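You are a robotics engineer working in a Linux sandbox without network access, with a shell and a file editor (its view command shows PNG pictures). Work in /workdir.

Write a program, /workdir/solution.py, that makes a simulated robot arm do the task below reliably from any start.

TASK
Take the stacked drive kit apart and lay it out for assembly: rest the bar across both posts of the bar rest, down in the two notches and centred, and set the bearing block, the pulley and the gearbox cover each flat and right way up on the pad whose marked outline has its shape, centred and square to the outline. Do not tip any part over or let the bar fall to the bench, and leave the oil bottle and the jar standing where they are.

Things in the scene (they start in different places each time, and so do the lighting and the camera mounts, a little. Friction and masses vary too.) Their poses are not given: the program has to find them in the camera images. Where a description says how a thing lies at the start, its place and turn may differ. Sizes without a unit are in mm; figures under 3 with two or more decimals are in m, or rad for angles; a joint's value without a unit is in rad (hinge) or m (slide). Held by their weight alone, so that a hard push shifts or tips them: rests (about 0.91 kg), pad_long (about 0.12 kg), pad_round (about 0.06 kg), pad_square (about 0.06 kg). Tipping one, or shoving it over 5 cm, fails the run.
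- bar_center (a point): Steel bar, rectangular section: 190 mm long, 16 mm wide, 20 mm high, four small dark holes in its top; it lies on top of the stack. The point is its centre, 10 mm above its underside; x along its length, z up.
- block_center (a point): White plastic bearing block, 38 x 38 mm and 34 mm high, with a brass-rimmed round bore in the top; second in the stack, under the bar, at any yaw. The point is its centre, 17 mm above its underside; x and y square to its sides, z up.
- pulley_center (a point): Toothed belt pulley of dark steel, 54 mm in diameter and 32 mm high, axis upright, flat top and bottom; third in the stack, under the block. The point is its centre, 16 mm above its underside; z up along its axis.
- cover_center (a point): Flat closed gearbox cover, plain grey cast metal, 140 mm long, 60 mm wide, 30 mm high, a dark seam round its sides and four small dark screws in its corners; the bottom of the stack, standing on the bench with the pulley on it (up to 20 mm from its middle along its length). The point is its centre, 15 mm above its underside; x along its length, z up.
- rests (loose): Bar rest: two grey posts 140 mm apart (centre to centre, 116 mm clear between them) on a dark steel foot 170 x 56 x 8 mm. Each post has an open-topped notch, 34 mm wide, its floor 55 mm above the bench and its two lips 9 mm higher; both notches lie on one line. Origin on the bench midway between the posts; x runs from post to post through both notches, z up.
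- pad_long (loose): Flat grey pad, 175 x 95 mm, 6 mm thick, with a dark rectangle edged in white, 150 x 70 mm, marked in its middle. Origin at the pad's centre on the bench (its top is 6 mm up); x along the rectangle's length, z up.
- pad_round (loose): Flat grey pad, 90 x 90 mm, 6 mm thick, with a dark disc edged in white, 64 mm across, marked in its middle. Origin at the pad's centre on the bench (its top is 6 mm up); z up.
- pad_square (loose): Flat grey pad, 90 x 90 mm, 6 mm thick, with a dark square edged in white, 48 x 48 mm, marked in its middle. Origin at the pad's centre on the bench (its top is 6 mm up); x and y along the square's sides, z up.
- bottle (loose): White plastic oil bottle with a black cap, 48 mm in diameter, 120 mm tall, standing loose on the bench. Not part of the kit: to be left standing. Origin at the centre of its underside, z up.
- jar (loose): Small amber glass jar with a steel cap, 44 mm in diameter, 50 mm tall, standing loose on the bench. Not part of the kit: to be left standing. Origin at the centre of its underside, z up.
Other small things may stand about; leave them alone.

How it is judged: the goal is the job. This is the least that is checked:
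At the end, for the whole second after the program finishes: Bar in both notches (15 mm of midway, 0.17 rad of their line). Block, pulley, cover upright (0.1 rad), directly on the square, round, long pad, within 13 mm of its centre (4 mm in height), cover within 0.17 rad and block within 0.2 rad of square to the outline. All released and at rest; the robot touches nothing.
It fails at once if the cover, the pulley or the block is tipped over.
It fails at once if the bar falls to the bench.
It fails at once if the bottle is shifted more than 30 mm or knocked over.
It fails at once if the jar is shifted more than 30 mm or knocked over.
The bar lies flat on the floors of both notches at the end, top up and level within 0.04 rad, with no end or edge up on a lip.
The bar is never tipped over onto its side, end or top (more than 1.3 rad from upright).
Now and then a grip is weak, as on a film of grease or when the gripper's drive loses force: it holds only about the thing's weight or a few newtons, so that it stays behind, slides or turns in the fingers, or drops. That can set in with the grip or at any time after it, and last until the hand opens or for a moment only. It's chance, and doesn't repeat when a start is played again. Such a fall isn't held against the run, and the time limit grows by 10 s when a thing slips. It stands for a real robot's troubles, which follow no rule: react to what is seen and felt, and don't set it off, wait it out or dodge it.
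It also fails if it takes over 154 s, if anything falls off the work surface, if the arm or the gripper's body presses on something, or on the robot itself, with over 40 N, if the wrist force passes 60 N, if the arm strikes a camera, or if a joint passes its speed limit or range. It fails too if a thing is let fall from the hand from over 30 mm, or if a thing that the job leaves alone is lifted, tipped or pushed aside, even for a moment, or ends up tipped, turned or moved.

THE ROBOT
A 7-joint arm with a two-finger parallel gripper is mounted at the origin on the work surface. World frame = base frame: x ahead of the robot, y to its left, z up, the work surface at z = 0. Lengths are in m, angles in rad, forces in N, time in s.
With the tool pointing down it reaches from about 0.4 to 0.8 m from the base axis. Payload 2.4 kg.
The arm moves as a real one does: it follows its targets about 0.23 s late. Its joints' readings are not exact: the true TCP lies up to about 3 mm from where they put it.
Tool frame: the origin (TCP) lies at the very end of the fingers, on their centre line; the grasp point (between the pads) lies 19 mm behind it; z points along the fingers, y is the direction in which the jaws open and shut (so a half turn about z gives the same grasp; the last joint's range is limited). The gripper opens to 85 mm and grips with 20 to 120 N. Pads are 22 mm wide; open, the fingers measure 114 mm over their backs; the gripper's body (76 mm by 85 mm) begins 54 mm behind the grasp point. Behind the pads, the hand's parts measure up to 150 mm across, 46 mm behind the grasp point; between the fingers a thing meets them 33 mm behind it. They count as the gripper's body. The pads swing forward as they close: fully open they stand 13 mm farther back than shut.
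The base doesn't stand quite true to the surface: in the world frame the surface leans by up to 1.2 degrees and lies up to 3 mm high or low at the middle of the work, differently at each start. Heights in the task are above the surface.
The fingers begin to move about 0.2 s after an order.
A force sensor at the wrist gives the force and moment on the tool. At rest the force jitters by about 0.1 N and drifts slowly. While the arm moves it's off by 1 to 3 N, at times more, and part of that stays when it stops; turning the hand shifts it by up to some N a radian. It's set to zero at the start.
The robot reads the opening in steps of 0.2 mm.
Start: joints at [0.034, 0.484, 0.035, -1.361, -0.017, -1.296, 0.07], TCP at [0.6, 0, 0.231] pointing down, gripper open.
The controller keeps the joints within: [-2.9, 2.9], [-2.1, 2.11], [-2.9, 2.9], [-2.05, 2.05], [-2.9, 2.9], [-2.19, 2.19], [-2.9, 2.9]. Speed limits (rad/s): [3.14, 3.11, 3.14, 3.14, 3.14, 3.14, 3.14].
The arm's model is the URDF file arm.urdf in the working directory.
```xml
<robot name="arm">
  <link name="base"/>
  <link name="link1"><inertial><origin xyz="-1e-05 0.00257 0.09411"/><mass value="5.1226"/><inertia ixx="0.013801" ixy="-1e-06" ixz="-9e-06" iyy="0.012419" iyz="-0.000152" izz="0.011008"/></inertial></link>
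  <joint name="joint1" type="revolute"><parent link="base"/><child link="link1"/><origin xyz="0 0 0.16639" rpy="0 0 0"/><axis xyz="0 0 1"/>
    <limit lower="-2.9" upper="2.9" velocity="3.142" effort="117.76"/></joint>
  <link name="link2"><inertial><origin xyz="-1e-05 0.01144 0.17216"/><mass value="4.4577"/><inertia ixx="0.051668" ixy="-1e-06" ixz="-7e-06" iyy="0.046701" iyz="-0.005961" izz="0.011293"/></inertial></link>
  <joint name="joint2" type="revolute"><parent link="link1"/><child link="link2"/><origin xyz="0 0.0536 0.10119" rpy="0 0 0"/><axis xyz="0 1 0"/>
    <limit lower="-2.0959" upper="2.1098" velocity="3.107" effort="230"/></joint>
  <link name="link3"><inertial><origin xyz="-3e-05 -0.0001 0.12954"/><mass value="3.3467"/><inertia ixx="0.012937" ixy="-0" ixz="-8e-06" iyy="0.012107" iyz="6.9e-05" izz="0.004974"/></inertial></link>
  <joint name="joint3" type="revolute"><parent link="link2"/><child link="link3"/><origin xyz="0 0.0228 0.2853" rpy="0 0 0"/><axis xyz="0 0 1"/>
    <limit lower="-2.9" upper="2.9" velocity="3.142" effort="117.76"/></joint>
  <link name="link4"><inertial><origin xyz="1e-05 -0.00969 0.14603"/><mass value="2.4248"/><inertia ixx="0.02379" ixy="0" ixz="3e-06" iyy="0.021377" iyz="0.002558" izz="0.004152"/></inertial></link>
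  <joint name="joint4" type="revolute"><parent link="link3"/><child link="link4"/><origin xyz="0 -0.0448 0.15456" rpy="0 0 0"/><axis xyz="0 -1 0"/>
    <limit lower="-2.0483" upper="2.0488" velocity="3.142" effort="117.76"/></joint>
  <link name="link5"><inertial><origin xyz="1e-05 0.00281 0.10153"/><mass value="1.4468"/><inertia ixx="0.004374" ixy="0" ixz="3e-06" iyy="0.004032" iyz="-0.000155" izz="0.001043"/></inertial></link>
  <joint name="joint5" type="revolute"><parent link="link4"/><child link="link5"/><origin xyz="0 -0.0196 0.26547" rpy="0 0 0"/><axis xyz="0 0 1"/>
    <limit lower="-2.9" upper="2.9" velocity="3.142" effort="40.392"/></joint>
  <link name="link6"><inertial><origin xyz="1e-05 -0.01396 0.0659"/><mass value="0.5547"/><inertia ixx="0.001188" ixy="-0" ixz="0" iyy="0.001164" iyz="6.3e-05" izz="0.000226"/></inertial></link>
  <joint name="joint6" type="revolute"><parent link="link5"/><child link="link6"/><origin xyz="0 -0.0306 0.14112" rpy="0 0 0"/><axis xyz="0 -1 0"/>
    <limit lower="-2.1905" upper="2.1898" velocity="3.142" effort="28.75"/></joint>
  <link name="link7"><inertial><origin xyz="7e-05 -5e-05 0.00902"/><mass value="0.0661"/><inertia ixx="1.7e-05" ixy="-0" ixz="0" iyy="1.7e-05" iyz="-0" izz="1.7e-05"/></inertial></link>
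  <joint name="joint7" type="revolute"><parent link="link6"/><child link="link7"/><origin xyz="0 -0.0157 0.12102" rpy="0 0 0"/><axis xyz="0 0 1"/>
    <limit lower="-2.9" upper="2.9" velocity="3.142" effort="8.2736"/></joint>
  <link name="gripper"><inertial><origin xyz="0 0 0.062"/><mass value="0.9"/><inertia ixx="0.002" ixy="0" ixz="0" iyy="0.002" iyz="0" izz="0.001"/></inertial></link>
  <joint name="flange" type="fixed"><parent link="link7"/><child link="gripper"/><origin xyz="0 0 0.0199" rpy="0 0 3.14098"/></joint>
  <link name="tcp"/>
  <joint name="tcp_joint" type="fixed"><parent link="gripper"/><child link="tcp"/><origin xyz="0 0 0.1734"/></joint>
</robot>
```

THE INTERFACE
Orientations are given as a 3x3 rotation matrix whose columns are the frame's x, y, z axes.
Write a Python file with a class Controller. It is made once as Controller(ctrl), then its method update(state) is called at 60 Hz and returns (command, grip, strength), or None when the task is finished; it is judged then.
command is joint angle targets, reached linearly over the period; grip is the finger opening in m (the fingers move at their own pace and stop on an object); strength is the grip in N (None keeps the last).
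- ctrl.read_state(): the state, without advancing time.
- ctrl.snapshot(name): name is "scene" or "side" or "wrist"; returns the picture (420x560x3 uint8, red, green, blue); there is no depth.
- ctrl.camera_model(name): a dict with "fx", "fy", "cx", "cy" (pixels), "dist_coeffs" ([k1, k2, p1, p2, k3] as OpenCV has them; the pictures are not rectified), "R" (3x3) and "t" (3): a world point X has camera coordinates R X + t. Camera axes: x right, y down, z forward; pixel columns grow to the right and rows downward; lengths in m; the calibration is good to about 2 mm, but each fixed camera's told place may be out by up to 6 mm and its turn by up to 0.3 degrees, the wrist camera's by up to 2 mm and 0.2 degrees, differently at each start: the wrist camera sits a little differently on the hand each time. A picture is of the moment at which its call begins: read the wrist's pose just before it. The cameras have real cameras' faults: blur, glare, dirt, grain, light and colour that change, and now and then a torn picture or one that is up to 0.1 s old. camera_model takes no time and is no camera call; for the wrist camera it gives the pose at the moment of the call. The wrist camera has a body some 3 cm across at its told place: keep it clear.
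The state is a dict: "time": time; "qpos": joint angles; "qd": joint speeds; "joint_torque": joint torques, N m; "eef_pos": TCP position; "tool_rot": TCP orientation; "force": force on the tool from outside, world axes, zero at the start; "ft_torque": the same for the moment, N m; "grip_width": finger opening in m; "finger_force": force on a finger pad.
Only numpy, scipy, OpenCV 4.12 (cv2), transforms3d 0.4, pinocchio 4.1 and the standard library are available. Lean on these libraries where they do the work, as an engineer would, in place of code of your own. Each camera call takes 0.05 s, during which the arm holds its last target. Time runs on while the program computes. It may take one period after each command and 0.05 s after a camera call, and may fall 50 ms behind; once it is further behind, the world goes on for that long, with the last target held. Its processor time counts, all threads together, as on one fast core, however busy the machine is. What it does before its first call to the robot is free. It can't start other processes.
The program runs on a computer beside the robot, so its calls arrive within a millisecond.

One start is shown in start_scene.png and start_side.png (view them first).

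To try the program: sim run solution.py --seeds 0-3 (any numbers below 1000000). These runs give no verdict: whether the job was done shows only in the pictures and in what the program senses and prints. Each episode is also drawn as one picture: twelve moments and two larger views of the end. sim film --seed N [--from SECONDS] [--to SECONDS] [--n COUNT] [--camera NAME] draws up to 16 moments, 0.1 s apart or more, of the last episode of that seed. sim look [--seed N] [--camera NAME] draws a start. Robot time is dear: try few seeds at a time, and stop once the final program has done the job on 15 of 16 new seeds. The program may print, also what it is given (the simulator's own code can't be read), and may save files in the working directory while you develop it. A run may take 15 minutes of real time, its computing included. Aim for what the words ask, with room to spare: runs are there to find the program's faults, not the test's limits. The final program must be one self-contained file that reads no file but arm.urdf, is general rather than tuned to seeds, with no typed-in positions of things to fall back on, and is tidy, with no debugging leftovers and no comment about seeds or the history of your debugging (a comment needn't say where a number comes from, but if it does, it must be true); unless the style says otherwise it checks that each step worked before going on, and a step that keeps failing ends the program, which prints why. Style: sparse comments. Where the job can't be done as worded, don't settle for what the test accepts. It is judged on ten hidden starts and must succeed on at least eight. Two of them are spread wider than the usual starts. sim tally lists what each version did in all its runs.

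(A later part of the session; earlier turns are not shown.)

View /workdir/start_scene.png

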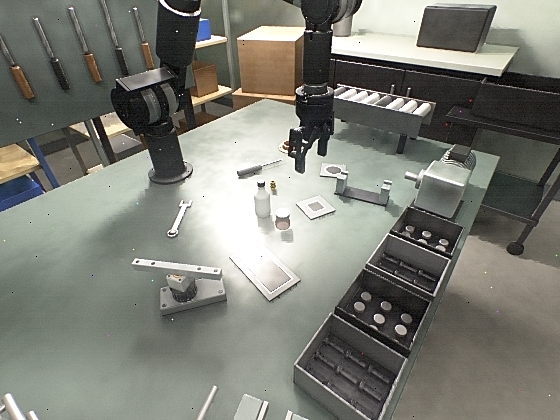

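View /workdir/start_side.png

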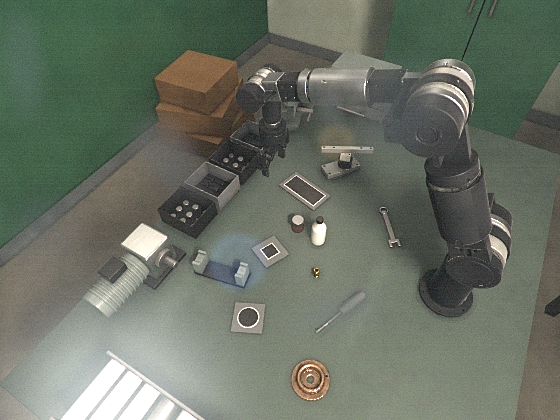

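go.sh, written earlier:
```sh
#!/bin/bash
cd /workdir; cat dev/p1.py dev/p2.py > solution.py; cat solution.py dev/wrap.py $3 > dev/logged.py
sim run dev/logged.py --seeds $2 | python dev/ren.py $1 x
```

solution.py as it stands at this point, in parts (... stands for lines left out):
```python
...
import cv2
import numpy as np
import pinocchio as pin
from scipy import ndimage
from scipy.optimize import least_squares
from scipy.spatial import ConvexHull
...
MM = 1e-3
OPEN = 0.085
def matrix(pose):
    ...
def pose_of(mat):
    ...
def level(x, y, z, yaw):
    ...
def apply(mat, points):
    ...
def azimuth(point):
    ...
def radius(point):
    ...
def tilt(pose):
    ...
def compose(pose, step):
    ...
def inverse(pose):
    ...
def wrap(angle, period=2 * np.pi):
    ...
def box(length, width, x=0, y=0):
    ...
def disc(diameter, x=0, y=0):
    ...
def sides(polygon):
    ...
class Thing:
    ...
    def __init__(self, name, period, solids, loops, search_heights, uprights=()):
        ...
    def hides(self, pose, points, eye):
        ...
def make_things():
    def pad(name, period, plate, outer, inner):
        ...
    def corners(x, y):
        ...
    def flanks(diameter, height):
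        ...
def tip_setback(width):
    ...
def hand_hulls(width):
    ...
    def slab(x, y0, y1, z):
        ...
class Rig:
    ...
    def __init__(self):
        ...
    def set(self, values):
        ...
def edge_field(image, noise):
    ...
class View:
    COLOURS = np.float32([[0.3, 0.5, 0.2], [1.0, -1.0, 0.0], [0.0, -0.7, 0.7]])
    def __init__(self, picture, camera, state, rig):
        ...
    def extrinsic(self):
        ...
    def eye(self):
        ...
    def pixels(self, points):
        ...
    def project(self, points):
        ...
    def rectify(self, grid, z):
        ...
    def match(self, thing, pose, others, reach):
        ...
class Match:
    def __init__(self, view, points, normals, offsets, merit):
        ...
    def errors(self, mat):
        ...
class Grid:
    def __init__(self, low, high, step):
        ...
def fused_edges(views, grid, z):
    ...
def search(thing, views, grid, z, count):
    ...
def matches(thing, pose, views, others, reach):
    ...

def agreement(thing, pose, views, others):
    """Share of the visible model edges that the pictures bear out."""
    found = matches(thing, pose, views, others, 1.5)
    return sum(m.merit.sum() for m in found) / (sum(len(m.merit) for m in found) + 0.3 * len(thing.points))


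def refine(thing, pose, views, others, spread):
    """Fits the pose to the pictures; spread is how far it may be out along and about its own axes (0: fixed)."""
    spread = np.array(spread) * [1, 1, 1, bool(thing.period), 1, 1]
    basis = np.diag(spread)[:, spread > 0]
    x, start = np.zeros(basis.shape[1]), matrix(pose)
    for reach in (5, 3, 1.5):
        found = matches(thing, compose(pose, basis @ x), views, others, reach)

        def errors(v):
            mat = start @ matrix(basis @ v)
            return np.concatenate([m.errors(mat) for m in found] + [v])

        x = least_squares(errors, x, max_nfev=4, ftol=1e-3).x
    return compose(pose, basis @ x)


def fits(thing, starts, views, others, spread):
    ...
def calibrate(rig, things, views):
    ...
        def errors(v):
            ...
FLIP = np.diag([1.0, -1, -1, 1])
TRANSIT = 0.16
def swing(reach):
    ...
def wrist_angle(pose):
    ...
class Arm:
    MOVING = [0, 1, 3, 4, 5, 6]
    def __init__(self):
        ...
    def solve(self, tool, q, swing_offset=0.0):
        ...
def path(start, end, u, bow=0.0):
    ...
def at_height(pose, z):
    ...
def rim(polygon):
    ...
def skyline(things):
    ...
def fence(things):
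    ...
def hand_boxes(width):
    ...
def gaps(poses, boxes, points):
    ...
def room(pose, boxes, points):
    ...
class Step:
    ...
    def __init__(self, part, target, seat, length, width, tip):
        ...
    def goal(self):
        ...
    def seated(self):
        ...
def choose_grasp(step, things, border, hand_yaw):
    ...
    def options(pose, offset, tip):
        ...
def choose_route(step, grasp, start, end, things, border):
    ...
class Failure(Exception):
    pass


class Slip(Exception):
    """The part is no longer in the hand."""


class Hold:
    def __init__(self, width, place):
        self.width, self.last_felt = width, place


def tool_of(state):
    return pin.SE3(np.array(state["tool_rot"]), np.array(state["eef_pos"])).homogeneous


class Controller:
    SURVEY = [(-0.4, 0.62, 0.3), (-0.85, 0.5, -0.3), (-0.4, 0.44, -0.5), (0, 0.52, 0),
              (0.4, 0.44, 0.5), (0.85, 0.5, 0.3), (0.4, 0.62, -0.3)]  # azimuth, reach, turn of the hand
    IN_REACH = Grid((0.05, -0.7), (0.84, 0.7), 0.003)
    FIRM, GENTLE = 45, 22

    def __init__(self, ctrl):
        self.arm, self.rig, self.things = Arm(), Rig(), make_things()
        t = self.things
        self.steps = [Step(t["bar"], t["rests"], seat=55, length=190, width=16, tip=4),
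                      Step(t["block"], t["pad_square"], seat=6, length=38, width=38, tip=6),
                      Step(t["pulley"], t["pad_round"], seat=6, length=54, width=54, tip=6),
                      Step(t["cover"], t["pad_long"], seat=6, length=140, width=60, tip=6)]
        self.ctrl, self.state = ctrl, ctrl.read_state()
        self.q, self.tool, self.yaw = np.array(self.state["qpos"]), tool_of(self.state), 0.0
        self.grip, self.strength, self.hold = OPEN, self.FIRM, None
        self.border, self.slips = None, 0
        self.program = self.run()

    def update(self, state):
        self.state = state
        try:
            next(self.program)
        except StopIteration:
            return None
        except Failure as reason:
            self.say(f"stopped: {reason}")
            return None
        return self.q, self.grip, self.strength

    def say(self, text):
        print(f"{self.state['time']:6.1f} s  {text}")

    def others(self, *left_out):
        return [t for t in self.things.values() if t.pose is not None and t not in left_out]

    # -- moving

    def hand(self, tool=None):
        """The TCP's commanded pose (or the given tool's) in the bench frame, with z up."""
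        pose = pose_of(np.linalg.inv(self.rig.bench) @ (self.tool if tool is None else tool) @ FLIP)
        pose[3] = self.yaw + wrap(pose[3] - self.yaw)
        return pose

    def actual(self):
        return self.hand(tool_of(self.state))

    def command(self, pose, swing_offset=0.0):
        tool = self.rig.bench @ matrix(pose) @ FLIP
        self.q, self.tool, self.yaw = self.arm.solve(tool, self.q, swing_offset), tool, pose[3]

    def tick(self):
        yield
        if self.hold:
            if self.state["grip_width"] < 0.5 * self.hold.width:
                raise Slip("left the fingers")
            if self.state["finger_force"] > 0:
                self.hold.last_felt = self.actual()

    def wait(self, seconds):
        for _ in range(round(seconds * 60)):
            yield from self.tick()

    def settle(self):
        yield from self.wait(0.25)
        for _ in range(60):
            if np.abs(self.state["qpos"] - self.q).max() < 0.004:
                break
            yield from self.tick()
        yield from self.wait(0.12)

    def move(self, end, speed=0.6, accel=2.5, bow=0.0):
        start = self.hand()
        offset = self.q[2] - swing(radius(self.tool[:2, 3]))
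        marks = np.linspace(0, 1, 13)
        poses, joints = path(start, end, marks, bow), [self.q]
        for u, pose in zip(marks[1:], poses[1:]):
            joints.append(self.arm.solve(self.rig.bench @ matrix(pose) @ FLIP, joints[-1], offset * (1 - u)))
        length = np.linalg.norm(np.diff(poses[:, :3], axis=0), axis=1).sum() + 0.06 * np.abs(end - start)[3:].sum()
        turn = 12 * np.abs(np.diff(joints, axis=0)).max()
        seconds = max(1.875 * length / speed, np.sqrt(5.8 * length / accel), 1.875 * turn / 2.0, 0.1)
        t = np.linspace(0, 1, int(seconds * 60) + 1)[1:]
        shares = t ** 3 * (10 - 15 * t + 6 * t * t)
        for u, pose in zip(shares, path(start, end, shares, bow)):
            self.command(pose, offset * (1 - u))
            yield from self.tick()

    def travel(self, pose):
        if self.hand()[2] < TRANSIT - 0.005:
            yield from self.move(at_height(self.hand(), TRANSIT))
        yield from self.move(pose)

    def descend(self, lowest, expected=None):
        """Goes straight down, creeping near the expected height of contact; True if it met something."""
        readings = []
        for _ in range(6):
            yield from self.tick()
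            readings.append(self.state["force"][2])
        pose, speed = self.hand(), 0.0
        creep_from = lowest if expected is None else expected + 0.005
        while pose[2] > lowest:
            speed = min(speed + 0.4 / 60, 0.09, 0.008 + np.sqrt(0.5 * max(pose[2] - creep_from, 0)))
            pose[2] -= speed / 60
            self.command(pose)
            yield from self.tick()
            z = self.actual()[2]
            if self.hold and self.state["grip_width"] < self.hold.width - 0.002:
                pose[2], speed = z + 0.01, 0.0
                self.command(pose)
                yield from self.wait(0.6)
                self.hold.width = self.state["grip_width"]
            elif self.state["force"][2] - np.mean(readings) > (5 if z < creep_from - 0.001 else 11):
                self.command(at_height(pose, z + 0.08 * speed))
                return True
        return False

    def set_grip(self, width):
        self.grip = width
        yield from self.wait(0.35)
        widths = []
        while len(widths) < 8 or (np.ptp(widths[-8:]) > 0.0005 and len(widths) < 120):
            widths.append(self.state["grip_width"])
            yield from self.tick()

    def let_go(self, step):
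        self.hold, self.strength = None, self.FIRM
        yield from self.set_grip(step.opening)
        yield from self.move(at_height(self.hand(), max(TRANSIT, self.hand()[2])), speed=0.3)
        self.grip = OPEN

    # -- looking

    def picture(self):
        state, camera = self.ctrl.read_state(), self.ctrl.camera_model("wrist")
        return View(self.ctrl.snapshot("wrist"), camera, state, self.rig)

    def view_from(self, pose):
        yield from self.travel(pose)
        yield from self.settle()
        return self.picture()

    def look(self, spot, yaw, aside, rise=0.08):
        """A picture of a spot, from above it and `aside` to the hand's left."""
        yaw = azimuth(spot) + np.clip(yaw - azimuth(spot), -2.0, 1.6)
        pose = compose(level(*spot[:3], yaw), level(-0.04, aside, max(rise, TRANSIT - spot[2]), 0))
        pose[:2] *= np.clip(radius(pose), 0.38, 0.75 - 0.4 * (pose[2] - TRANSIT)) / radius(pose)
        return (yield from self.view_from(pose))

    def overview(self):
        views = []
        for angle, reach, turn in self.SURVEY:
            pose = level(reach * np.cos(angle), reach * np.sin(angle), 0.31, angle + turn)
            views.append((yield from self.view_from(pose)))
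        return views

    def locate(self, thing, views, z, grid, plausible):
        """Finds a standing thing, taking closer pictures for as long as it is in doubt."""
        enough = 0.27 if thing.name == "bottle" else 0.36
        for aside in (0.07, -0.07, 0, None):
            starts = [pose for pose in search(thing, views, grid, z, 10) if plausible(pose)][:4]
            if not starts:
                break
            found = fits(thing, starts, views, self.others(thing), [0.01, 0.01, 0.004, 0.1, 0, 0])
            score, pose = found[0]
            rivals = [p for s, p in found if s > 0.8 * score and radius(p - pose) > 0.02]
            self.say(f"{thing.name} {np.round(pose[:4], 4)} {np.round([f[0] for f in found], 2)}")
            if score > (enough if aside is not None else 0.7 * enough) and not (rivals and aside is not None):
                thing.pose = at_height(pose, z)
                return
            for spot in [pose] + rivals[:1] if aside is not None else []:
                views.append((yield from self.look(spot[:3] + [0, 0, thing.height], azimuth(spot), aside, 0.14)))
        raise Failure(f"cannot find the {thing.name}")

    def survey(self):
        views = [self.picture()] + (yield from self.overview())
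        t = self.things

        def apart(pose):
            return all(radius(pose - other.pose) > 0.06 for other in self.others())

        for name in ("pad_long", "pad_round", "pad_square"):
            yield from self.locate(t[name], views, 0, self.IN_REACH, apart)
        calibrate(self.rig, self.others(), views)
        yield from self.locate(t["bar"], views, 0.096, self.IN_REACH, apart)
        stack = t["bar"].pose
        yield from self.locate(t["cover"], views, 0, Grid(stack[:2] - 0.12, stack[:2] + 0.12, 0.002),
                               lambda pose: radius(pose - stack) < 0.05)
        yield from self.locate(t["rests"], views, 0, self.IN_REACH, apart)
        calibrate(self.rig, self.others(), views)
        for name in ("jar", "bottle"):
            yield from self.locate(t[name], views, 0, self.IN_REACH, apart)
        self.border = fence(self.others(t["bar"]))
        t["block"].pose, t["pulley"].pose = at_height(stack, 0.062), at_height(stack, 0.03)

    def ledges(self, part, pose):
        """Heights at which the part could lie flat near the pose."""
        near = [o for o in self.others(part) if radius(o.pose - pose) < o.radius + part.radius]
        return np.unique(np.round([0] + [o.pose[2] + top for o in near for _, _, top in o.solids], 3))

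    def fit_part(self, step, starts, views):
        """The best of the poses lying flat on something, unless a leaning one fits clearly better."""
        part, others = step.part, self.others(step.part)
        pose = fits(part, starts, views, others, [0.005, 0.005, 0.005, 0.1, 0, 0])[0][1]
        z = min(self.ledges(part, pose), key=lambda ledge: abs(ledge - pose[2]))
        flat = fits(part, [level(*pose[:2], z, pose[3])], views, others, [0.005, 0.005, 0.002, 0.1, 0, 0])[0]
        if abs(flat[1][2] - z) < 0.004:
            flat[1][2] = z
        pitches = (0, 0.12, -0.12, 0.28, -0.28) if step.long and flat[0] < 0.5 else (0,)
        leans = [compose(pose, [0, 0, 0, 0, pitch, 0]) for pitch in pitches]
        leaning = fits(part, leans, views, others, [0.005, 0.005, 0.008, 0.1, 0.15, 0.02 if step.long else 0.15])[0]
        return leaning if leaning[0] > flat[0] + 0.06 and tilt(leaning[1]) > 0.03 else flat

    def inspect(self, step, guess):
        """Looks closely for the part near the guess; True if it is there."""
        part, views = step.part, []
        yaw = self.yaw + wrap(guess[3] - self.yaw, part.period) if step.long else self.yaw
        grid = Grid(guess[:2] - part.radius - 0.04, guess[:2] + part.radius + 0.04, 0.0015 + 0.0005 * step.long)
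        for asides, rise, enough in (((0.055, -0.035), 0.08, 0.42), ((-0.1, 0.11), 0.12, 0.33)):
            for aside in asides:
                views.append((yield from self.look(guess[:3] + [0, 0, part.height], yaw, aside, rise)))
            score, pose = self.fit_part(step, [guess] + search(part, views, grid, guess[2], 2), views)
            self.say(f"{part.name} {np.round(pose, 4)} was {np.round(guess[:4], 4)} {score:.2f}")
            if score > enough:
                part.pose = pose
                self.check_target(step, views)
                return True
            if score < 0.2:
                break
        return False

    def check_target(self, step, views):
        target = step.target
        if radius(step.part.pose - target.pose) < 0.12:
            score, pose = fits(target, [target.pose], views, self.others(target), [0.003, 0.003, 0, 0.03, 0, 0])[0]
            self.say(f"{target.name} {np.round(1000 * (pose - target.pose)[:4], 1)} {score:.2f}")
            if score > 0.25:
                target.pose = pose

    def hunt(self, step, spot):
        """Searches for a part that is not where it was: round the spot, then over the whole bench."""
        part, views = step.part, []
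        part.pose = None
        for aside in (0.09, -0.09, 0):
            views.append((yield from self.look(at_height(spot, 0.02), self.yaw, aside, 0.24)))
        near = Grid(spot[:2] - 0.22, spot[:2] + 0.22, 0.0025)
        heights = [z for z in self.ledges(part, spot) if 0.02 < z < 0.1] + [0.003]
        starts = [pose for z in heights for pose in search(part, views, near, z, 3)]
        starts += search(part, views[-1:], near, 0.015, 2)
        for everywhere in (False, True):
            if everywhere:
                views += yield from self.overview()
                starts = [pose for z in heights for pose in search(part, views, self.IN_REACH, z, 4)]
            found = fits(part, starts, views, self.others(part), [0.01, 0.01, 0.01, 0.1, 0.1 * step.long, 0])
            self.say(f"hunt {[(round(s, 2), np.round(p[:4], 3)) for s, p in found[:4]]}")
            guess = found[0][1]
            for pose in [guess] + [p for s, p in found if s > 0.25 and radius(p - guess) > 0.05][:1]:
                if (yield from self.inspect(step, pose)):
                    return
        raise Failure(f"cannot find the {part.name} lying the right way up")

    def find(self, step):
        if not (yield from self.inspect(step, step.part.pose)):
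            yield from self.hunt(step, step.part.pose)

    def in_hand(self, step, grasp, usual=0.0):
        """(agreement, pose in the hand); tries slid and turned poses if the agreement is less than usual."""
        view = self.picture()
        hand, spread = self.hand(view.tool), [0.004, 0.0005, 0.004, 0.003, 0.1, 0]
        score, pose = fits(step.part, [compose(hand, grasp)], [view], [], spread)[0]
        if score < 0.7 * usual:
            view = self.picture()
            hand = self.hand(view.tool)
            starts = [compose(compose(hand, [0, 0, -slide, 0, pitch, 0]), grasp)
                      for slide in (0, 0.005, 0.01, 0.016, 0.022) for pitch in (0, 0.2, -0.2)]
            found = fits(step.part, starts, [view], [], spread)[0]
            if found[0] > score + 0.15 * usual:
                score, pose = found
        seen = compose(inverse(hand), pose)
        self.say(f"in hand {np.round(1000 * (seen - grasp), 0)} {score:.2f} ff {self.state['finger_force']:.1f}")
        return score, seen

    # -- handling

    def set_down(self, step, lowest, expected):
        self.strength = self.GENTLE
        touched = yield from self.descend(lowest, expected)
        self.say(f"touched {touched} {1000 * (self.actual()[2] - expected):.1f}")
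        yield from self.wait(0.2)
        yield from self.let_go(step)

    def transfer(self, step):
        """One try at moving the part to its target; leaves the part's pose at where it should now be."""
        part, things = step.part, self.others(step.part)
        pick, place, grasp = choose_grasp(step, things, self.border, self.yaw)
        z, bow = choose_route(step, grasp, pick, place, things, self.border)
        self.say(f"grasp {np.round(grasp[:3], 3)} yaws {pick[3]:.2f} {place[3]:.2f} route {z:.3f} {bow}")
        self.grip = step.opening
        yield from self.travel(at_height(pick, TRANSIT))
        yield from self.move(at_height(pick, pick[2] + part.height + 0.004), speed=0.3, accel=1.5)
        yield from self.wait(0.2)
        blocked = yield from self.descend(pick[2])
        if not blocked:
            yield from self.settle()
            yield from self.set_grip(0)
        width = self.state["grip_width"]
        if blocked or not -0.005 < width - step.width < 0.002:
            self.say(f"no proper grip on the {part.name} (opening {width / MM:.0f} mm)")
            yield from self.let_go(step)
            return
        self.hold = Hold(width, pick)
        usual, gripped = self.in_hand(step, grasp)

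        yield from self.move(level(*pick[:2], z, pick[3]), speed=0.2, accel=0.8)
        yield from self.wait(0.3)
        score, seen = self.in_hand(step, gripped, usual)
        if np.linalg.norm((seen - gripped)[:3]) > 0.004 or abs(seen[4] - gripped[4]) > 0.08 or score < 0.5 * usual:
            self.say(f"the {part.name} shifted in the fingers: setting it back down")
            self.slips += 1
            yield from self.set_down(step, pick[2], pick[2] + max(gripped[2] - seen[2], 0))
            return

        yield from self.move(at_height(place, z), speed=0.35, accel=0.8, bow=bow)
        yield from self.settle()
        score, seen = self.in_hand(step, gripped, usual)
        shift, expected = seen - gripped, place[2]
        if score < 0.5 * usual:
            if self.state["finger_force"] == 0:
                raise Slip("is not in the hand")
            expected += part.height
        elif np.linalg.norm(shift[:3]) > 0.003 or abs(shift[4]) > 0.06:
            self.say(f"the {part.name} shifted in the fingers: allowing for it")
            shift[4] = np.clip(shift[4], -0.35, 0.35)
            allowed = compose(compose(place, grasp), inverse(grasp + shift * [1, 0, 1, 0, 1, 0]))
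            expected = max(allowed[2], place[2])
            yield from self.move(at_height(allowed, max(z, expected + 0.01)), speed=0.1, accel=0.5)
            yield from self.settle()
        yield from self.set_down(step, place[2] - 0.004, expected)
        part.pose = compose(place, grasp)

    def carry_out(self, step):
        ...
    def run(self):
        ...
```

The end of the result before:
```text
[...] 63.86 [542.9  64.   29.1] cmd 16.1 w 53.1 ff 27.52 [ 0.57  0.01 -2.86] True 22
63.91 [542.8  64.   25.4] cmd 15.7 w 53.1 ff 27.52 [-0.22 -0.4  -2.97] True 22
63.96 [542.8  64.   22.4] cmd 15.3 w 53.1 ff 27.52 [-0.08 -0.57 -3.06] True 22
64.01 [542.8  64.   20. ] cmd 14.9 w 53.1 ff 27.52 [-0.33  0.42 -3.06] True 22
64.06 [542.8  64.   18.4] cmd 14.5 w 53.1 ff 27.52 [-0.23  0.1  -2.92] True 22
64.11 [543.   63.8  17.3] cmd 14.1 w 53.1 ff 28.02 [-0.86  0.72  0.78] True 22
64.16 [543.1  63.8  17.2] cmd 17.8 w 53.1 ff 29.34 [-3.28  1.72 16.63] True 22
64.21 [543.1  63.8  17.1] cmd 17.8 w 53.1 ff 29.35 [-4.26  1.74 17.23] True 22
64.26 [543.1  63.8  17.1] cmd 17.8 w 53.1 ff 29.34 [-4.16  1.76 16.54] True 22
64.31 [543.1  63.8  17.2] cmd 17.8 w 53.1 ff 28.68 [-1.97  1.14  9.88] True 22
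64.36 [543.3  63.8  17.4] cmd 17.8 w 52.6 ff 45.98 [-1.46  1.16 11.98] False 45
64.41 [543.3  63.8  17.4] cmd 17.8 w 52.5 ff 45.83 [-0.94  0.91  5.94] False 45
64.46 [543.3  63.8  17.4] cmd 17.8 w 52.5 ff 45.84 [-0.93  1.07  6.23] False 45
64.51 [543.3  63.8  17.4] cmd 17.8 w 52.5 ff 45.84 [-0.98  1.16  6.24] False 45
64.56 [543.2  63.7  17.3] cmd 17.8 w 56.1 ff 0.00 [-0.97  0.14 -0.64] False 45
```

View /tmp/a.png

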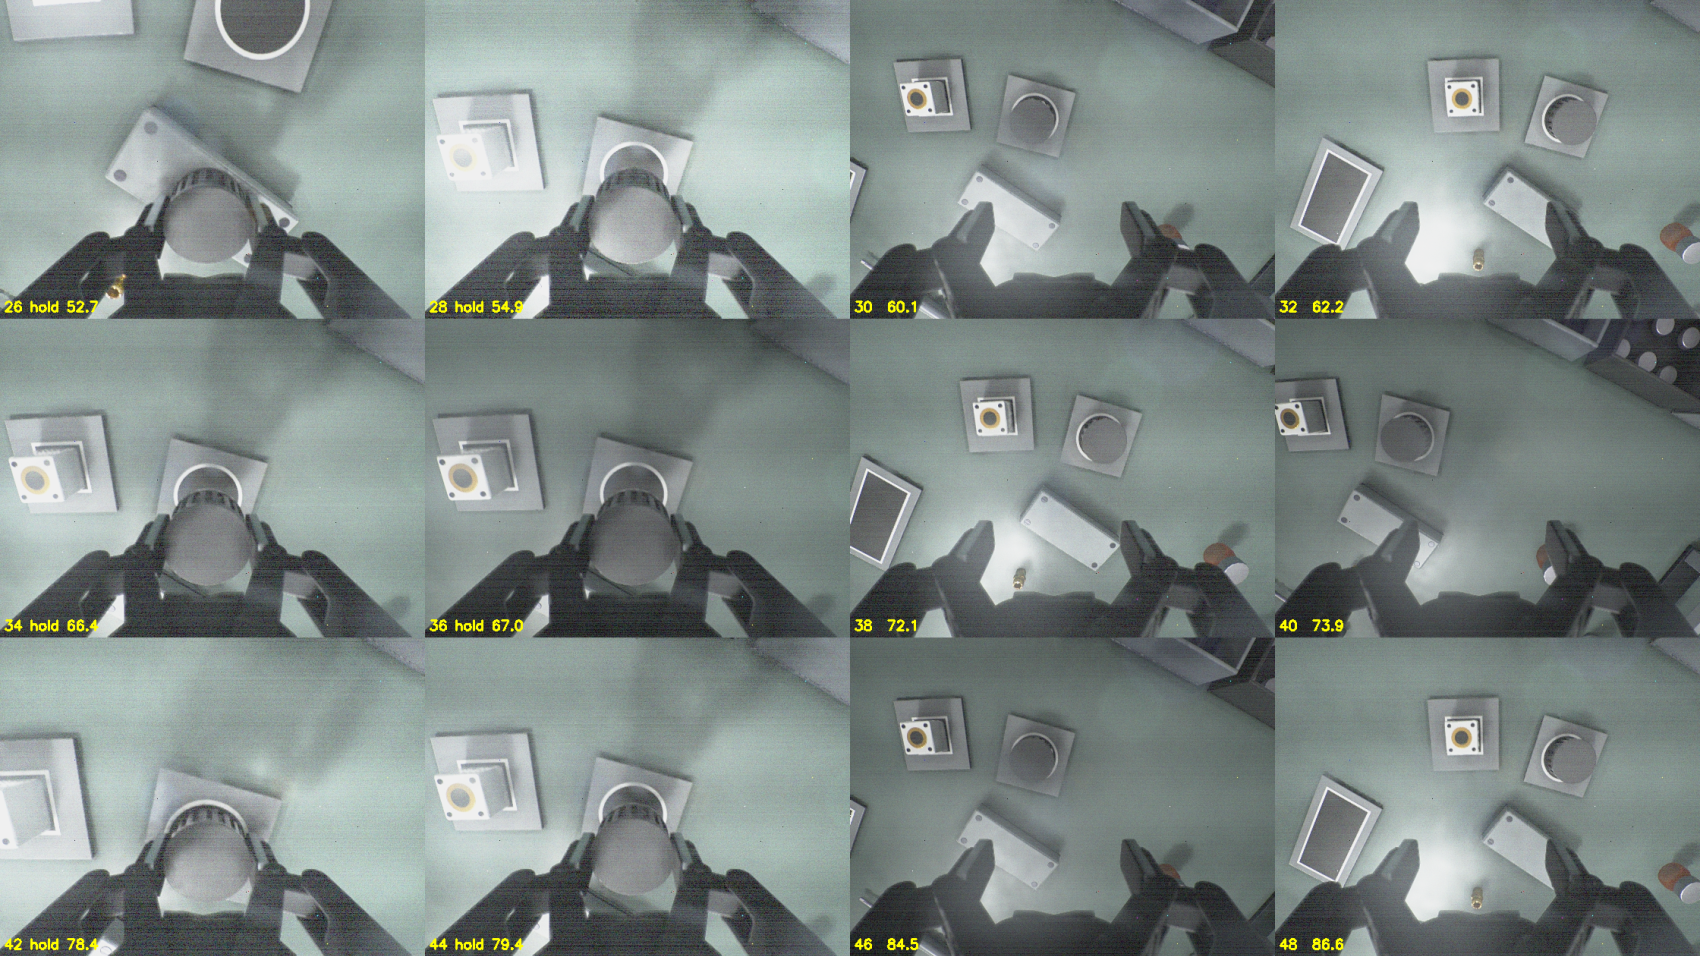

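```bash
cd /workdir; python - <<'E'
def rep(a,b):
    global s
    assert s.count(a)==1,a
    s=s.replace(a,b)
s=open('dev/p1.py').read()
rep('''def refine(thing,''','''def contradiction(thing, pose, views, others):
    """Share of edges of other things that show in the pictures though the thing, at this pose, would hide them."""
    shown = 0.0
    for other in others:
        if radius(other.pose - pose) < other.radius + thing.radius:
            for m in matches(other, other.pose, views, [], 1.5):
                hidden = thing.hides(pose, apply(matrix(other.pose), m.points), m.view.eye())
                shown += max((m.merit[hidden] - 0.35).sum(), 0)
    return 3 * shown / (len(thing.points) * len(views))


def refine(thing,''')
open('dev/p1.py','w').write(s)

s=open('dev/p2.py').read()
rep('''class Hold:
    def __init__(self, width, place):
        self.width, self.last_felt = width, place
''','''class Hold:
    def __init__(self, width, place):
        self.width, self.last_felt = width, place
''')
rep("        self.border, self.slips = None, 0\n","        self.border, self.falls = None, []\n")
rep('''        self.hold, self.strength = None, self.FIRM
        yield from self.set_grip(step.opening)
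        yield from self.move(at_height(self.hand(), max(TRANSIT, self.hand()[2])), speed=0.3)
        self.grip = OPEN
''','''        self.hold = None
        yield from self.set_grip(step.opening)
        yield from self.withdraw()

    def withdraw(self):
        yield from self.move(at_height(self.hand(), max(TRANSIT, self.hand()[2])), speed=0.3)
        self.grip, self.strength = OPEN, self.FIRM
''')
rep('''        return leaning if leaning[0] > flat[0] + 0.06 and tilt(leaning[1]) > 0.03 else flat
''','''        leans = leaning[0] > flat[0] + 0.06 and tilt(leaning[1]) > (0.04 if step.long else 0.13)
        score, pose = leaning if leans else flat
        return score - contradiction(part, pose, views, others), pose
''')
rep('''        leans = [compose(pose, [0, 0, 0, 0, pitch, 0]) for pitch in pitches]
        leaning = fits(part, leans,''','''        starts = [compose(pose, [0, 0, 0, 0, pitch, 0]) for pitch in pitches]
        leaning = fits(part, starts,''')
rep('''            score, pose = fits(target, [target.pose], views, self.others(target), [0.003, 0.003, 0, 0.03, 0, 0])[0]
''','''            others, spread = self.others(target), [0.003, 0.003, 0, 0.03, 0, 0]
            score, pose = fits(target, [target.pose], views, others, spread)[0]
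            if score < 0.35:
                grid = Grid(target.pose[:2] - 0.14, target.pose[:2] + 0.14, 0.0025)
                starts = [p for p in search(target, views, grid, 0, 3) if radius(p - target.pose) < 0.05]
                score, pose = fits(target, [pose] + starts, views, others, spread)[0]
''')
rep('''            found = fits(part, starts, views, self.others(part), [0.01, 0.01, 0.01, 0.1, 0.1 * step.long, 0])
''','''            found = fits(part, starts, views, others, [0.01, 0.01, 0.01, 0.1, 0.1 * step.long, 0])
            found = sorted(((s - contradiction(part, p, views, others), p) for s, p in found), key=lambda fit: -fit[0])
''')
rep('''        part, views = step.part, []
        part.pose = None
''','''        part, others, views = step.part, self.others(step.part), []
''')
rep("(round(s, 2), np.round(p[:4], 3))","(round(float(s), 2), np.round(p[:4], 3).tolist())")
a=s.index('    def in_hand'); b=s.index('    # -- handling')
s=s[:a]+'''    def in_hand(self, step, grasp, usual=0.0):
        """(agreement, pose in the hand); tries slid and turned poses if the agreement is less than usual."""
        view = self.picture()
        hand, spread = self.hand(view.tool), [0.004, 0.0005, 0.004, 0.003, 0.1, 0]
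        score, pose = fits(step.part, [compose(hand, grasp)], [view], [], spread)[0]
        if score < 0.7 * usual:
            view = self.picture()
            hand = self.hand(view.tool)
            starts = [compose(compose(hand, [0, 0, -slide, 0, pitch, 0]), grasp)
                      for slide in (0, 0.005, 0.01, 0.016, 0.022) for pitch in (0, 0.2, -0.2)]
            score, pose = fits(step.part, starts, [view], [], spread)[0]
        seen = compose(inverse(hand), pose) if score > max(0.6 * usual, 0.12) else grasp
        self.say(f"in hand {np.round(1000 * (seen - grasp), 0)} {score:.2f} ff {self.state['finger_force']:.1f}")
        return score, seen

'''+s[b:]
a=s.index('    def transfer')
s=s[:a]+'''    def take(self, step, pick):
        """Closes the fingers on the part; True if they have it."""
        self.grip = step.opening
        yield from self.travel(at_height(pick, TRANSIT))
        yield from self.move(at_height(pick, pick[2] + step.part.height + 0.004), speed=0.3, accel=1.5)
        yield from self.wait(0.2)
        if (yield from self.descend(pick[2])):
            return False
        yield from self.settle()
        yield from self.set_grip(0)
        return -0.005 < self.state["grip_width"] - step.width < 0.002

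    def lift(self, pose):
        """Lifts the part; stops and returns False as soon as the grip weakens."""
        for motion in (self.move(pose, speed=0.2, accel=0.8), self.wait(0.3)):
            for _ in motion:
                if self.state["finger_force"] < 0.55 * self.strength:
                    self.command(at_height(self.hand(), self.actual()[2]))
                    return False
                yield
        return True

    def transfer(self, step):
        """One try at moving the part to its target; leaves the part's pose at where it should now be."""
        part, things = step.part, self.others(step.part)
        pick, place, grasp = choose_grasp(step, things, self.border, self.yaw)
        z, bow = choose_route(step, grasp, pick, place, things, self.border)
        self.say(f"grasp {np.round(grasp[:3], 3)} yaws {pick[3]:.2f} {place[3]:.2f} route {z:.3f} {bow}")
        if not (yield from self.take(step, pick)):
            self.say(f"no proper grip on the {part.name} (opening {self.state['grip_width'] / MM:.0f} mm)")
            yield from self.let_go(step)
            return
        self.hold = Hold(self.state["grip_width"], pick)
        usual, gripped = self.in_hand(step, grasp)

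        firm = yield from self.lift(level(*pick[:2], z, pick[3]))
        shift = self.in_hand(step, gripped, usual)[1] - gripped if firm else np.zeros(6)
        if not firm or np.linalg.norm(shift[:3]) > 0.006 or abs(shift[4]) > 0.12:
            self.say(f"the grip on the {part.name} is failing: setting it back down")
            yield from self.set_down(step, pick[2], pick[2] + max(-shift[2], 0.004))
            return

        yield from self.move(at_height(place, z), speed=0.35, accel=0.8, bow=bow)
        yield from self.settle()
        score, seen = self.in_hand(step, gripped, usual)
        shift, expected = seen - gripped, place[2]
        if score < 0.6 * usual:
            if self.state["finger_force"] == 0:
                raise Slip("is not in the hand")
            expected += 0.012
        elif np.linalg.norm(shift[:3]) > 0.003 or abs(shift[4]) > 0.06:
            self.say(f"the {part.name} shifted in the fingers: allowing for it")
            shift[4] = np.clip(shift[4], -0.35, 0.35)
            allowed = compose(compose(place, grasp), inverse(grasp + shift * [1, 0, 1, 0, 1, 0]))
            expected = max(allowed[2], place[2])
            yield from self.move(at_height(allowed, max(z, expected + 0.01)), speed=0.1, accel=0.5)
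            yield from self.settle()
        yield from self.set_down(step, place[2] - 0.004, expected)
        part.pose = compose(place, grasp)

    def carry_out(self, step):
        part = step.part
        yield from self.find(step)
        for _ in range(5):
            if step.seated():
                break
            try:
                yield from self.transfer(step)
            except Slip as slip:
                self.say(f"the {part.name} {slip}")
                spot, self.hold = self.hold.last_felt, None
                yield from self.withdraw()
                yield from self.find(step) if radius(spot - part.pose) < 0.02 else self.hunt(step, spot)
                self.falls.append((step, part.pose))
            else:
                yield from self.find(step)
        if not step.seated():
            raise Failure(f"the {part.name} is still not in its place after five tries")
        self.say(f"the {part.name} is in its place")

    def run(self):
        yield from self.survey()
        for step in self.steps:
            yield from self.carry_out(step)
        for i, step in enumerate(self.steps):
            if any(fallen in self.steps[i + 1:] and radius(pose - step.part.pose) < fallen.part.radius + step.part.radius + 0.05
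                   for fallen, pose in self.falls):
                yield from self.carry_out(step)
        self.say("done")
'''
open('dev/p2.py','w').write(s)
E
cat dev/p1.py dev/p2.py > solution.py
cat > dev/t3.py <<'E'
import sys,pickle,time; sys.path.insert(0,'.')
from solution import *
np.set_printoptions(precision=3,suppress=True,linewidth=150)
def ctx(S,i):
    T=make_things(); rig=Rig(); rig.set(S[i]['rig'])
    for n in T: T[n].pose=S[i]['poses'][n]
    return T,rig
for f in ('f20','f6','f0','f21'):
    D=pickle.load(open(f'data/{f}.pkl','rb')); S=D['shots']
    for t,txt in D['said']:
        n=txt.split()[0]
        if n in('bar','block','pulley','cover') and ' was ' in txt:
            i=max(k for k,s in enumerate(S) if s['st']['time']<t+.05); T,rig=ctx(S,i)
            V=[View(s['img'],s['cam'],s['st'],rig) for s in S[i-1:i+1]]; p=np.array(txt.split('[')[1].split(']')[0].split(),float)
            o=[x for x in T.values() if x is not T[n] and x.pose is not None]; t0=time.time()
            print(f,n,'%.2f %.2f %.2fs'%(agreement(T[n],p,V,o),contradiction(T[n],p,V,o),time.time()-t0),end=' | ')
    print()
D=pickle.load(open('data/f20.pkl','rb')); S=D['shots']; I=[k for k,s in enumerate(S) if 52<s['st']['time']<55.9]; T,rig=ctx(S,I[-1]); V=[View(S[i]['img'],S[i]['cam'],S[i]['st'],rig) for i in I]
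o=[x for x in T.values() if x.name!='pulley']
for p in ([0.606,-0.089,0.031],[0.549,0.055,-0.005],[0.551,0.047,0.007]):
    p=level(*p,0); print(agreement(T['pulley'],p,V,o),contradiction(T['pulley'],p,V,o))
E
OMP_NUM_THREADS=1 python dev/t3.py
```

```text
f20 bar 0.63 0.00 0.01s | f20 bar 0.66 0.00 0.01s | f20 block 0.69 0.00 0.00s | f20 block 0.63 0.00 0.00s | f20 pulley 0.59 0.00 0.00s | f20 pulley 0.55 0.00 0.00s | f20 pulley 0.53 0.00 0.00s | f20 pulley 0.52 0.00 0.00s | f20 pulley 0.50 0.00 0.00s | f20 cover 0.60 0.00 0.00s | f20 cover 0.59 0.00 0.00s | f20 bar 0.67 0.00 0.01s | f20 block 0.69 0.00 0.00s | f20 block 0.63 0.00 0.00s | 
f6 bar 0.55 0.00 0.01s | f6 bar 0.64 0.00 0.01s | f6 block 0.64 0.00 0.00s | f6 block 0.60 0.00 0.00s | f6 pulley 0.40 0.00 0.00s | f6 pulley 0.43 0.00 0.00s | f6 pulley 0.40 0.00 0.00s | f6 pulley 0.39 0.00 0.00s | f6 pulley 0.37 0.00 0.00s | f6 pulley 0.42 0.00 0.00s | f6 pulley 0.38 0.00 0.00s | f6 pulley 0.35 0.00 0.00s | f6 cover 0.58 0.00 0.00s | f6 cover 0.56 0.00 0.00s | f6 cover 0.52 0.00 0.00s | f6 bar 0.54 0.00 0.01s | f6 block 0.66 0.00 0.00s | f6 pulley 0.40 0.00 0.00s | f6 pulley 0.37 0.00 0.00s | 
f0 bar 0.38 0.00 0.01s | f0 bar 0.46 0.00 0.01s | f0 bar 0.47 0.00 0.01s | f0 bar 0.59 0.00 0.01s | f0 block 0.31 0.00 0.00s | f0 block 0.42 0.00 0.00s | f0 block 0.54 0.00 0.00s | f0 pulley 0.53 0.00 0.00s | f0 pulley 0.49 0.00 0.00s | f0 cover 0.55 0.00 0.00s | f0 cover 0.58 0.00 0.01s | 
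f21 bar 0.69 0.00 0.01s | f21 bar 0.73 0.00 0.01s | f21 block 0.66 0.00 0.00s | f21 block 0.64 0.00 0.00s | f21 pulley 0.58 0.00 0.00s | f21 pulley 0.46 0.00 0.00s | f21 cover 0.68 0.00 0.00s | f21 cover 0.55 0.00 0.00s | 
0.6024185165725474 0.0
0.5636320995159029 0.6364351330122634
0.3474958922475127 0.7611417409291638
```

```bash
cd /workdir; sed -i 's/0.08, 0.42), ((-0.1, 0.11), 0.12, 0.33))/0.08, 0.4), ((-0.1, 0.11), 0.12, 0.28))/' dev/p2.py
cat > dev/inject.py <<'E'


_Logged = Controller
class Controller(_Logged):
    def __init__(s, ctrl):
        s.rng = np.random.default_rng(); s.todo = set(PARTS(s.rng)); s.t_open = -1; s.trig = None
        super().__init__(ctrl)
    def move(s, end, speed=0.6, accel=2.5, bow=0.0):
        if s.hold and speed == 0.35 and s.cur in s.todo:
            s.todo.discard(s.cur); s.trig = (s.hand(), end, s.rng.uniform(0.05, 0.95))
        yield from super().move(end, speed, accel, bow)
    def transfer(s, step):
        s.cur = step.part.name
        yield from super().transfer(step)
    def update(s, st):
        if s.trig and s.hold:
            a, b, u = s.trig
            if radius(s.hand() - b) < (1 - u) * radius(a - b):
                s.trig = None; s.t_open = st['time']; s.w = st['grip_width'] + 0.004; s.say(f'INJECT {s.cur} at {u:.2f}')
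        r = super().update(st)
        if r is not None and st['time'] < s.t_open + 0.3: r = (r[0], s.w, r[2])
        return r
PARTS = lambda rng: ['bar', str(rng.choice(['block', 'pulley', 'cover']))]
E
dev/go.sh g 30-33 dev/inject.py | grep -v -E "in hand|^ +9.8 s"
```

```text
seed 30: ran (76.56 s, 13.17 s of it while the program computed)
  peaks (forces smoothed over 0.04 s; joint_speed as a share of its limit): {'wrist_N': 33.91, 'joint_speed': 0.48}
  printed:
      14.9 s  pad_round [ 0.6515 -0.0393  0.0032  0.    ] [0.5  0.41 0.16 0.15]
      20.6 s  pad_round [ 0.652  -0.0392  0.0033  0.    ] [0.54 0.42 0.16 0.12]
      20.6 s  pad_square [0.4675 0.0434 0.0003 0.1635] [0.59 0.33 0.3  0.26]
      20.6 s  bar [ 0.5573 -0.2859  0.0955  0.5526] [0.59 0.46 0.44 0.2 ]
      20.6 s  cover [ 0.5534 -0.3051 -0.0011  1.1501] [0.39 0.26 0.22 0.22]
      20.6 s  rests [ 0.5507  0.2723 -0.0007  0.227 ] [0.5  0.35 0.33 0.28]
      20.6 s  jar [ 0.4772 -0.1351  0.      0.    ] [0.59 0.26 0.23 0.13]
      20.6 s  bottle [0.4074 0.3278 0.0019 0.    ] [0.36 0.15 0.13 0.11]
      30.1 s  bar [ 0.5579 -0.2855  0.096   0.5534 -0.      0.    ] was [ 0.5574 -0.2859  0.096   0.5529] 0.58
      30.1 s  grasp [-0.    -0.    -0.004] yaws 0.55 0.23 route 0.118 0.16
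      34.8 s  INJECT bar at 0.19
      35.5 s  the bar left the fingers
      39.2 s  hunt [(0.39, [0.532, -0.175, 0.003, 0.656]), (0.35, [0.522, -0.183, 0.003, 0.656]), (0.35, [0.54, -0.169, 0.003, 0.657]), (0.34, [0.522, -0.16, -0.004, 0.656])]
      43.2 s  bar [ 0.5327 -0.1756  0.      0.6553 -0.      0.    ] was [ 0.5322 -0.175   0.0032  0.6564] 0.33
      46.3 s  bar [ 0.5323 -0.176   0.      0.6554 -0.      0.    ] was [ 0.5322 -0.175   0.0032  0.6564] 0.33
      46.3 s  grasp [-0.015 -0.    -0.01 ] yaws 0.66 0.23 route 0.092 0.05
      50.0 s  no proper grip on the bar (opening 18 mm)
      53.4 s  bar [ 0.5316 -0.1781 -0.0065  0.6555  0.0076  0.0466] was [ 0.5323 -0.176   0.      0.6554] 0.42
      53.4 s  grasp [-0.03  -0.    -0.004] yaws 0.66 0.23 route 0.086 0.05
      57.0 s  no proper grip on the bar (opening 19 mm)
      60.5 s  bar [ 0.532  -0.1787 -0.0065  0.6542  0.0034  0.0721] was [ 0.5316 -0.1781 -0.0065  0.6555] 0.45
      60.5 s  grasp [-0.03  -0.    -0.004] yaws 0.65 0.23 route 0.086 0.05
      64.1 s  no proper grip on the bar (opening 19 mm)
      67.6 s  bar [ 0.5323 -0.1791 -0.0057  0.6558  0.0065  0.0762] was [ 0.532  -0.1787 -0.0065  0.6542] 0.45
      67.6 s  grasp [-0.03  -0.    -0.004] yaws 0.66 0.23 route 0.086 0.05
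      71.1 s  no proper grip on the bar (opening 19 mm)
      74.6 s  bar [ 0.5326 -0.1794 -0.0057  0.658   0.004   0.0804] was [ 0.5323 -0.1791 -0.0057  0.6558] 0.46
      74.6 s  stopped: the bar is still not in its place after five tries
    file 9466
seed 31: ran (65.13 s, 13.94 s of it while the program computed)
  peaks (forces smoothed over 0.04 s; joint_speed as a share of its limit): {'wrist_N': 10.69, 'joint_speed': 0.57}
  printed:
      19.1 s  bar [ 0.5187 -0.2988  0.096   1.8576 -0.      0.    ] was [ 0.5189 -0.2988  0.096   1.8584] 0.67
      19.1 s  grasp [-0.    -0.    -0.004] yaws -1.28 0.20 route 0.118 0
      23.5 s  INJECT bar at 0.21
      24.1 s  the bar left the fingers
      27.8 s  hunt [(0.43, [0.429, -0.392, -0.0, 2.179]), (0.41, [0.429, -0.389, 0.003, 2.192]), (0.37, [0.445, -0.381, 0.002, 2.181]), (0.36, [0.447, -0.384, -0.0, 2.169])]
      33.7 s  bar [ 0.4287 -0.3921  0.      2.1885 -0.      0.    ] was [ 0.4292 -0.3917 -0.0003  2.1787] 0.38
      36.4 s  bar [ 0.4293 -0.3918  0.0006  2.1811 -0.0421 -0.0516] was [ 0.4292 -0.3917 -0.0003  2.1787] 0.44
      36.4 s  rests [ 0.1  0.4  0.  -1.8] 0.61
      36.4 s  grasp [ 0.015 -0.    -0.004] yaws -0.96 0.20 route 0.122 0
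      40.1 s  no proper grip on the bar (opening 19 mm)
      43.4 s  bar [ 0.4282 -0.3928 -0.0001  2.1918 -0.0374 -0.0646] was [ 0.4293 -0.3918  0.0006  2.1811] 0.45
      43.4 s  rests [-0.   0.1  0.  -0.4] 0.54
      43.4 s  grasp [ 0.015 -0.    -0.01 ] yaws -0.95 0.20 route 0.128 0
      46.8 s  no proper grip on the bar (opening 18 mm)
      50.0 s  bar [ 0.4273 -0.3937 -0.0002  2.2022 -0.0388 -0.068 ] was [ 0.4282 -0.3928 -0.0001  2.1918] 0.45
      50.0 s  rests [ 0.  -0.1  0.   0.9] 0.55
      50.0 s  grasp [ 0.015 -0.    -0.01 ] yaws -0.94 0.20 route 0.128 0
      53.4 s  no proper grip on the bar (opening 18 mm)
      56.6 s  bar [ 0.4264 -0.3945 -0.0002  2.2119 -0.041  -0.0687] was [ 0.4273 -0.3937 -0.0002  2.2022] 0.45
      56.6 s  rests [ 0.   0.   0.  -0.5] 0.55
      56.6 s  grasp [ 0.015 -0.    -0.01 ] yaws -0.93 0.20 route 0.128 0
      59.9 s  no proper grip on the bar (opening 18 mm)
      63.1 s  bar [ 0.4255 -0.3954 -0.0002  2.2219 -0.0412 -0.0694] was [ 0.4264 -0.3945 -0.0002  2.2119] 0.45
      63.1 s  rests [-0.  -0.   0.   0.1] 0.55
      63.1 s  stopped: the bar is still not in its place after five tries
    file 9467
seed 32: ran (104.03 s, 13.12 s of it while the program computed)
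  peaks (forces smoothed over 0.04 s; joint_speed as a share of its limit): {'wrist_N': 22.46, 'joint_speed': 0.52}
  printed:
      18.8 s  bar [ 0.4117 -0.2175  0.096   2.6893 -0.      0.    ] was [ 0.4114 -0.2172  0.096   2.6895] 0.64
      18.8 s  grasp [-0.    -0.    -0.004] yaws -0.45 -0.16 route 0.118 0
      23.1 s  INJECT bar at 0.41
      23.7 s  the bar left the fingers
      27.6 s  hunt [(0.62, [0.493, -0.288, -0.0, 0.004]), (0.57, [0.483, -0.288, 0.0, 0.004]), (0.45, [0.446, -0.288, 0.0, 0.004]), (0.38, [0.491, -0.304, -0.0, 0.003])]
      33.1 s  bar [ 0.4935 -0.2882  0.      0.0027 -0.      0.    ] was [ 0.4932 -0.2881 -0.0001  0.0038] 0.50
      33.1 s  rests [ 0.7 -0.2  0.  -2.5] 0.53
      33.1 s  grasp [-0.015 -0.    -0.01 ] yaws 0.00 -0.17 route 0.092 0
      40.4 s  touched True 0.2
      43.6 s  bar [ 0.5294 -0.3466  0.055   2.9799 -0.      0.    ] was [ 0.5296 -0.3465  0.055  -0.1651] 0.59
      43.6 s  rests [ 0.3 -0.1  0.   0.9] 0.47
      43.6 s  the bar is in its place
      47.0 s  block [ 0.4169 -0.2145  0.062   0.7239 -0.      0.    ] was [ 0.4114 -0.2172  0.062   2.6895] 0.67
      47.0 s  grasp [-0.    -0.    -0.005] yaws -0.85 0.05 route 0.085 0.05
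      55.7 s  touched True -0.1
      59.1 s  block [ 0.4933  0.1954  0.006   0.0424 -0.      0.    ] was [0.4935 0.196  0.006  0.0452] 0.65
      59.1 s  pad_square [ 0.1 -0.6  0.   2.8] 0.68
      59.1 s  the block is in its place
      61.9 s  pulley [ 0.4147 -0.2138  0.03    2.6895 -0.      0.    ] was [ 0.4114 -0.2172  0.03    2.6895] 0.50
      61.9 s  grasp [-0.    -0.    -0.002] yaws -0.06 -0.01 route 0.060 0.05
      71.0 s  touched True -0.2
      74.5 s  pulley [ 0.5743  0.3766  0.006   0.     -0.      0.    ] was [ 0.5747  0.3773  0.006  -0.0079] 0.41
      74.5 s  pad_round [0.2 0.  0.  0. ] 0.67
      74.5 s  the pulley is in its place
      77.8 s  cover [ 0.4006 -0.2133  0.      3.0959 -0.      0.    ] was [ 0.4004 -0.213   0.      3.0955] 0.53
      77.8 s  grasp [-0.    -0.    -0.001] yaws -0.05 0.17 route 0.069 0.05
      82.6 s  INJECT cover at 0.12
      83.4 s  the cover left the fingers
      87.9 s  hunt [(0.67, [0.406, -0.147, -0.001, -0.004]), (0.67, [0.406, -0.147, -0.001, -0.004]), (0.25, [0.407, -0.205, 0.0, -0.004]), (0.19, [0.512, -0.337, -0.006, 3.053])]
      90.8 s  cover [ 0.4063 -0.1472  0.     -0.0044  0.      0.    ] was [ 0.4063 -0.1468 -0.001  -0.0036] 0.55
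      90.8 s  grasp [-0.    -0.    -0.001] yaws -0.00 0.17 route 0.056 0.05
      98.6 s  touched True 0.0
     102.2 s  cover [ 0.5477  0.0345  0.006   0.1672 -0.      0.    ] was [0.5473 0.0343 0.006  0.1672] 0.59
     102.2 s  pad_long [ 0.3 -0.2  0.   0.3] 0.61
     102.2 s  the cover is in its place
     102.2 s  done
    file 9468
seed 33: ran (67.48 s, 14.1 s of it while the program computed)
  peaks (forces smoothed over 0.04 s; joint_speed as a share of its limit): {'wrist_N': 12.96, 'joint_speed': 0.48}
  printed:
      18.2 s  bar [ 0.5101  0.0234  0.096   2.4444 -0.      0.    ] was [0.5102 0.0242 0.096  2.4438] 0.67
      18.2 s  grasp [-0.    -0.    -0.004] yaws -0.70 -0.04 route 0.118 -0.05
      22.7 s  INJECT bar at 0.25
      23.3 s  the bar left the fingers
      27.3 s  hunt [(0.4, [0.474, -0.095, 0.004, 2.805]), (0.38, [0.479, -0.097, 0.004, 2.803]), (0.36, [0.466, -0.093, 0.002, 2.803]), (0.35, [0.487, -0.1, 0.003, 2.801])]
      32.5 s  bar [ 0.4746 -0.0966  0.      2.8036 -0.      0.    ] was [ 0.4744 -0.0954  0.0037  2.8047] 0.40
      35.2 s  bar [ 0.4747 -0.0965  0.      2.8035 -0.      0.    ] was [ 0.4744 -0.0954  0.0037  2.8047] 0.37
      35.2 s  grasp [ 0.015 -0.    -0.004] yaws -0.34 -0.04 route 0.086 0
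      38.9 s  no proper grip on the bar (opening 19 mm)
      42.3 s  bar [ 0.4744 -0.097   0.      2.8072 -0.      0.    ] was [ 0.4747 -0.0965  0.      2.8035] 0.40
      42.3 s  grasp [-0.   -0.   -0.01] yaws -0.33 -0.04 route 0.092 0
      45.6 s  no proper grip on the bar (opening 18 mm)
      49.0 s  bar [ 0.4743 -0.0978  0.      2.8093 -0.      0.    ] was [ 0.4744 -0.097   0.      2.8072] 0.40
      49.0 s  grasp [-0.   -0.   -0.01] yaws -0.33 -0.04 route 0.092 0
      52.3 s  no proper grip on the bar (opening 18 mm)
      55.7 s  bar [ 0.4741 -0.0987  0.      2.8119 -0.      0.    ] was [ 0.4743 -0.0978  0.      2.8093] 0.39
      58.4 s  bar [ 0.4742 -0.0985  0.      2.8115 -0.      0.    ] was [ 0.4743 -0.0978  0.      2.8093] 0.37
      58.4 s  grasp [-0.   -0.   -0.01] yaws -0.33 -0.04 route 0.092 0
      62.1 s  no proper grip on the bar (opening 18 mm)
      65.5 s  bar [ 0.4739 -0.0991  0.      2.8135 -0.      0.    ] was [ 0.4742 -0.0985  0.      2.8115] 0.41
      65.5 s  stopped: the bar is still not in its place after five tries
    file 9470
seed 30 drawn, picture: /workdir/pics/film_27_30.png
seed 31 drawn, picture: /workdir/pics/film_27_31.png
seed 32 drawn, picture: /workdir/pics/film_27_32.png
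seed 33 drawn, picture: /workdir/pics/film_27_33.png
4 run
```

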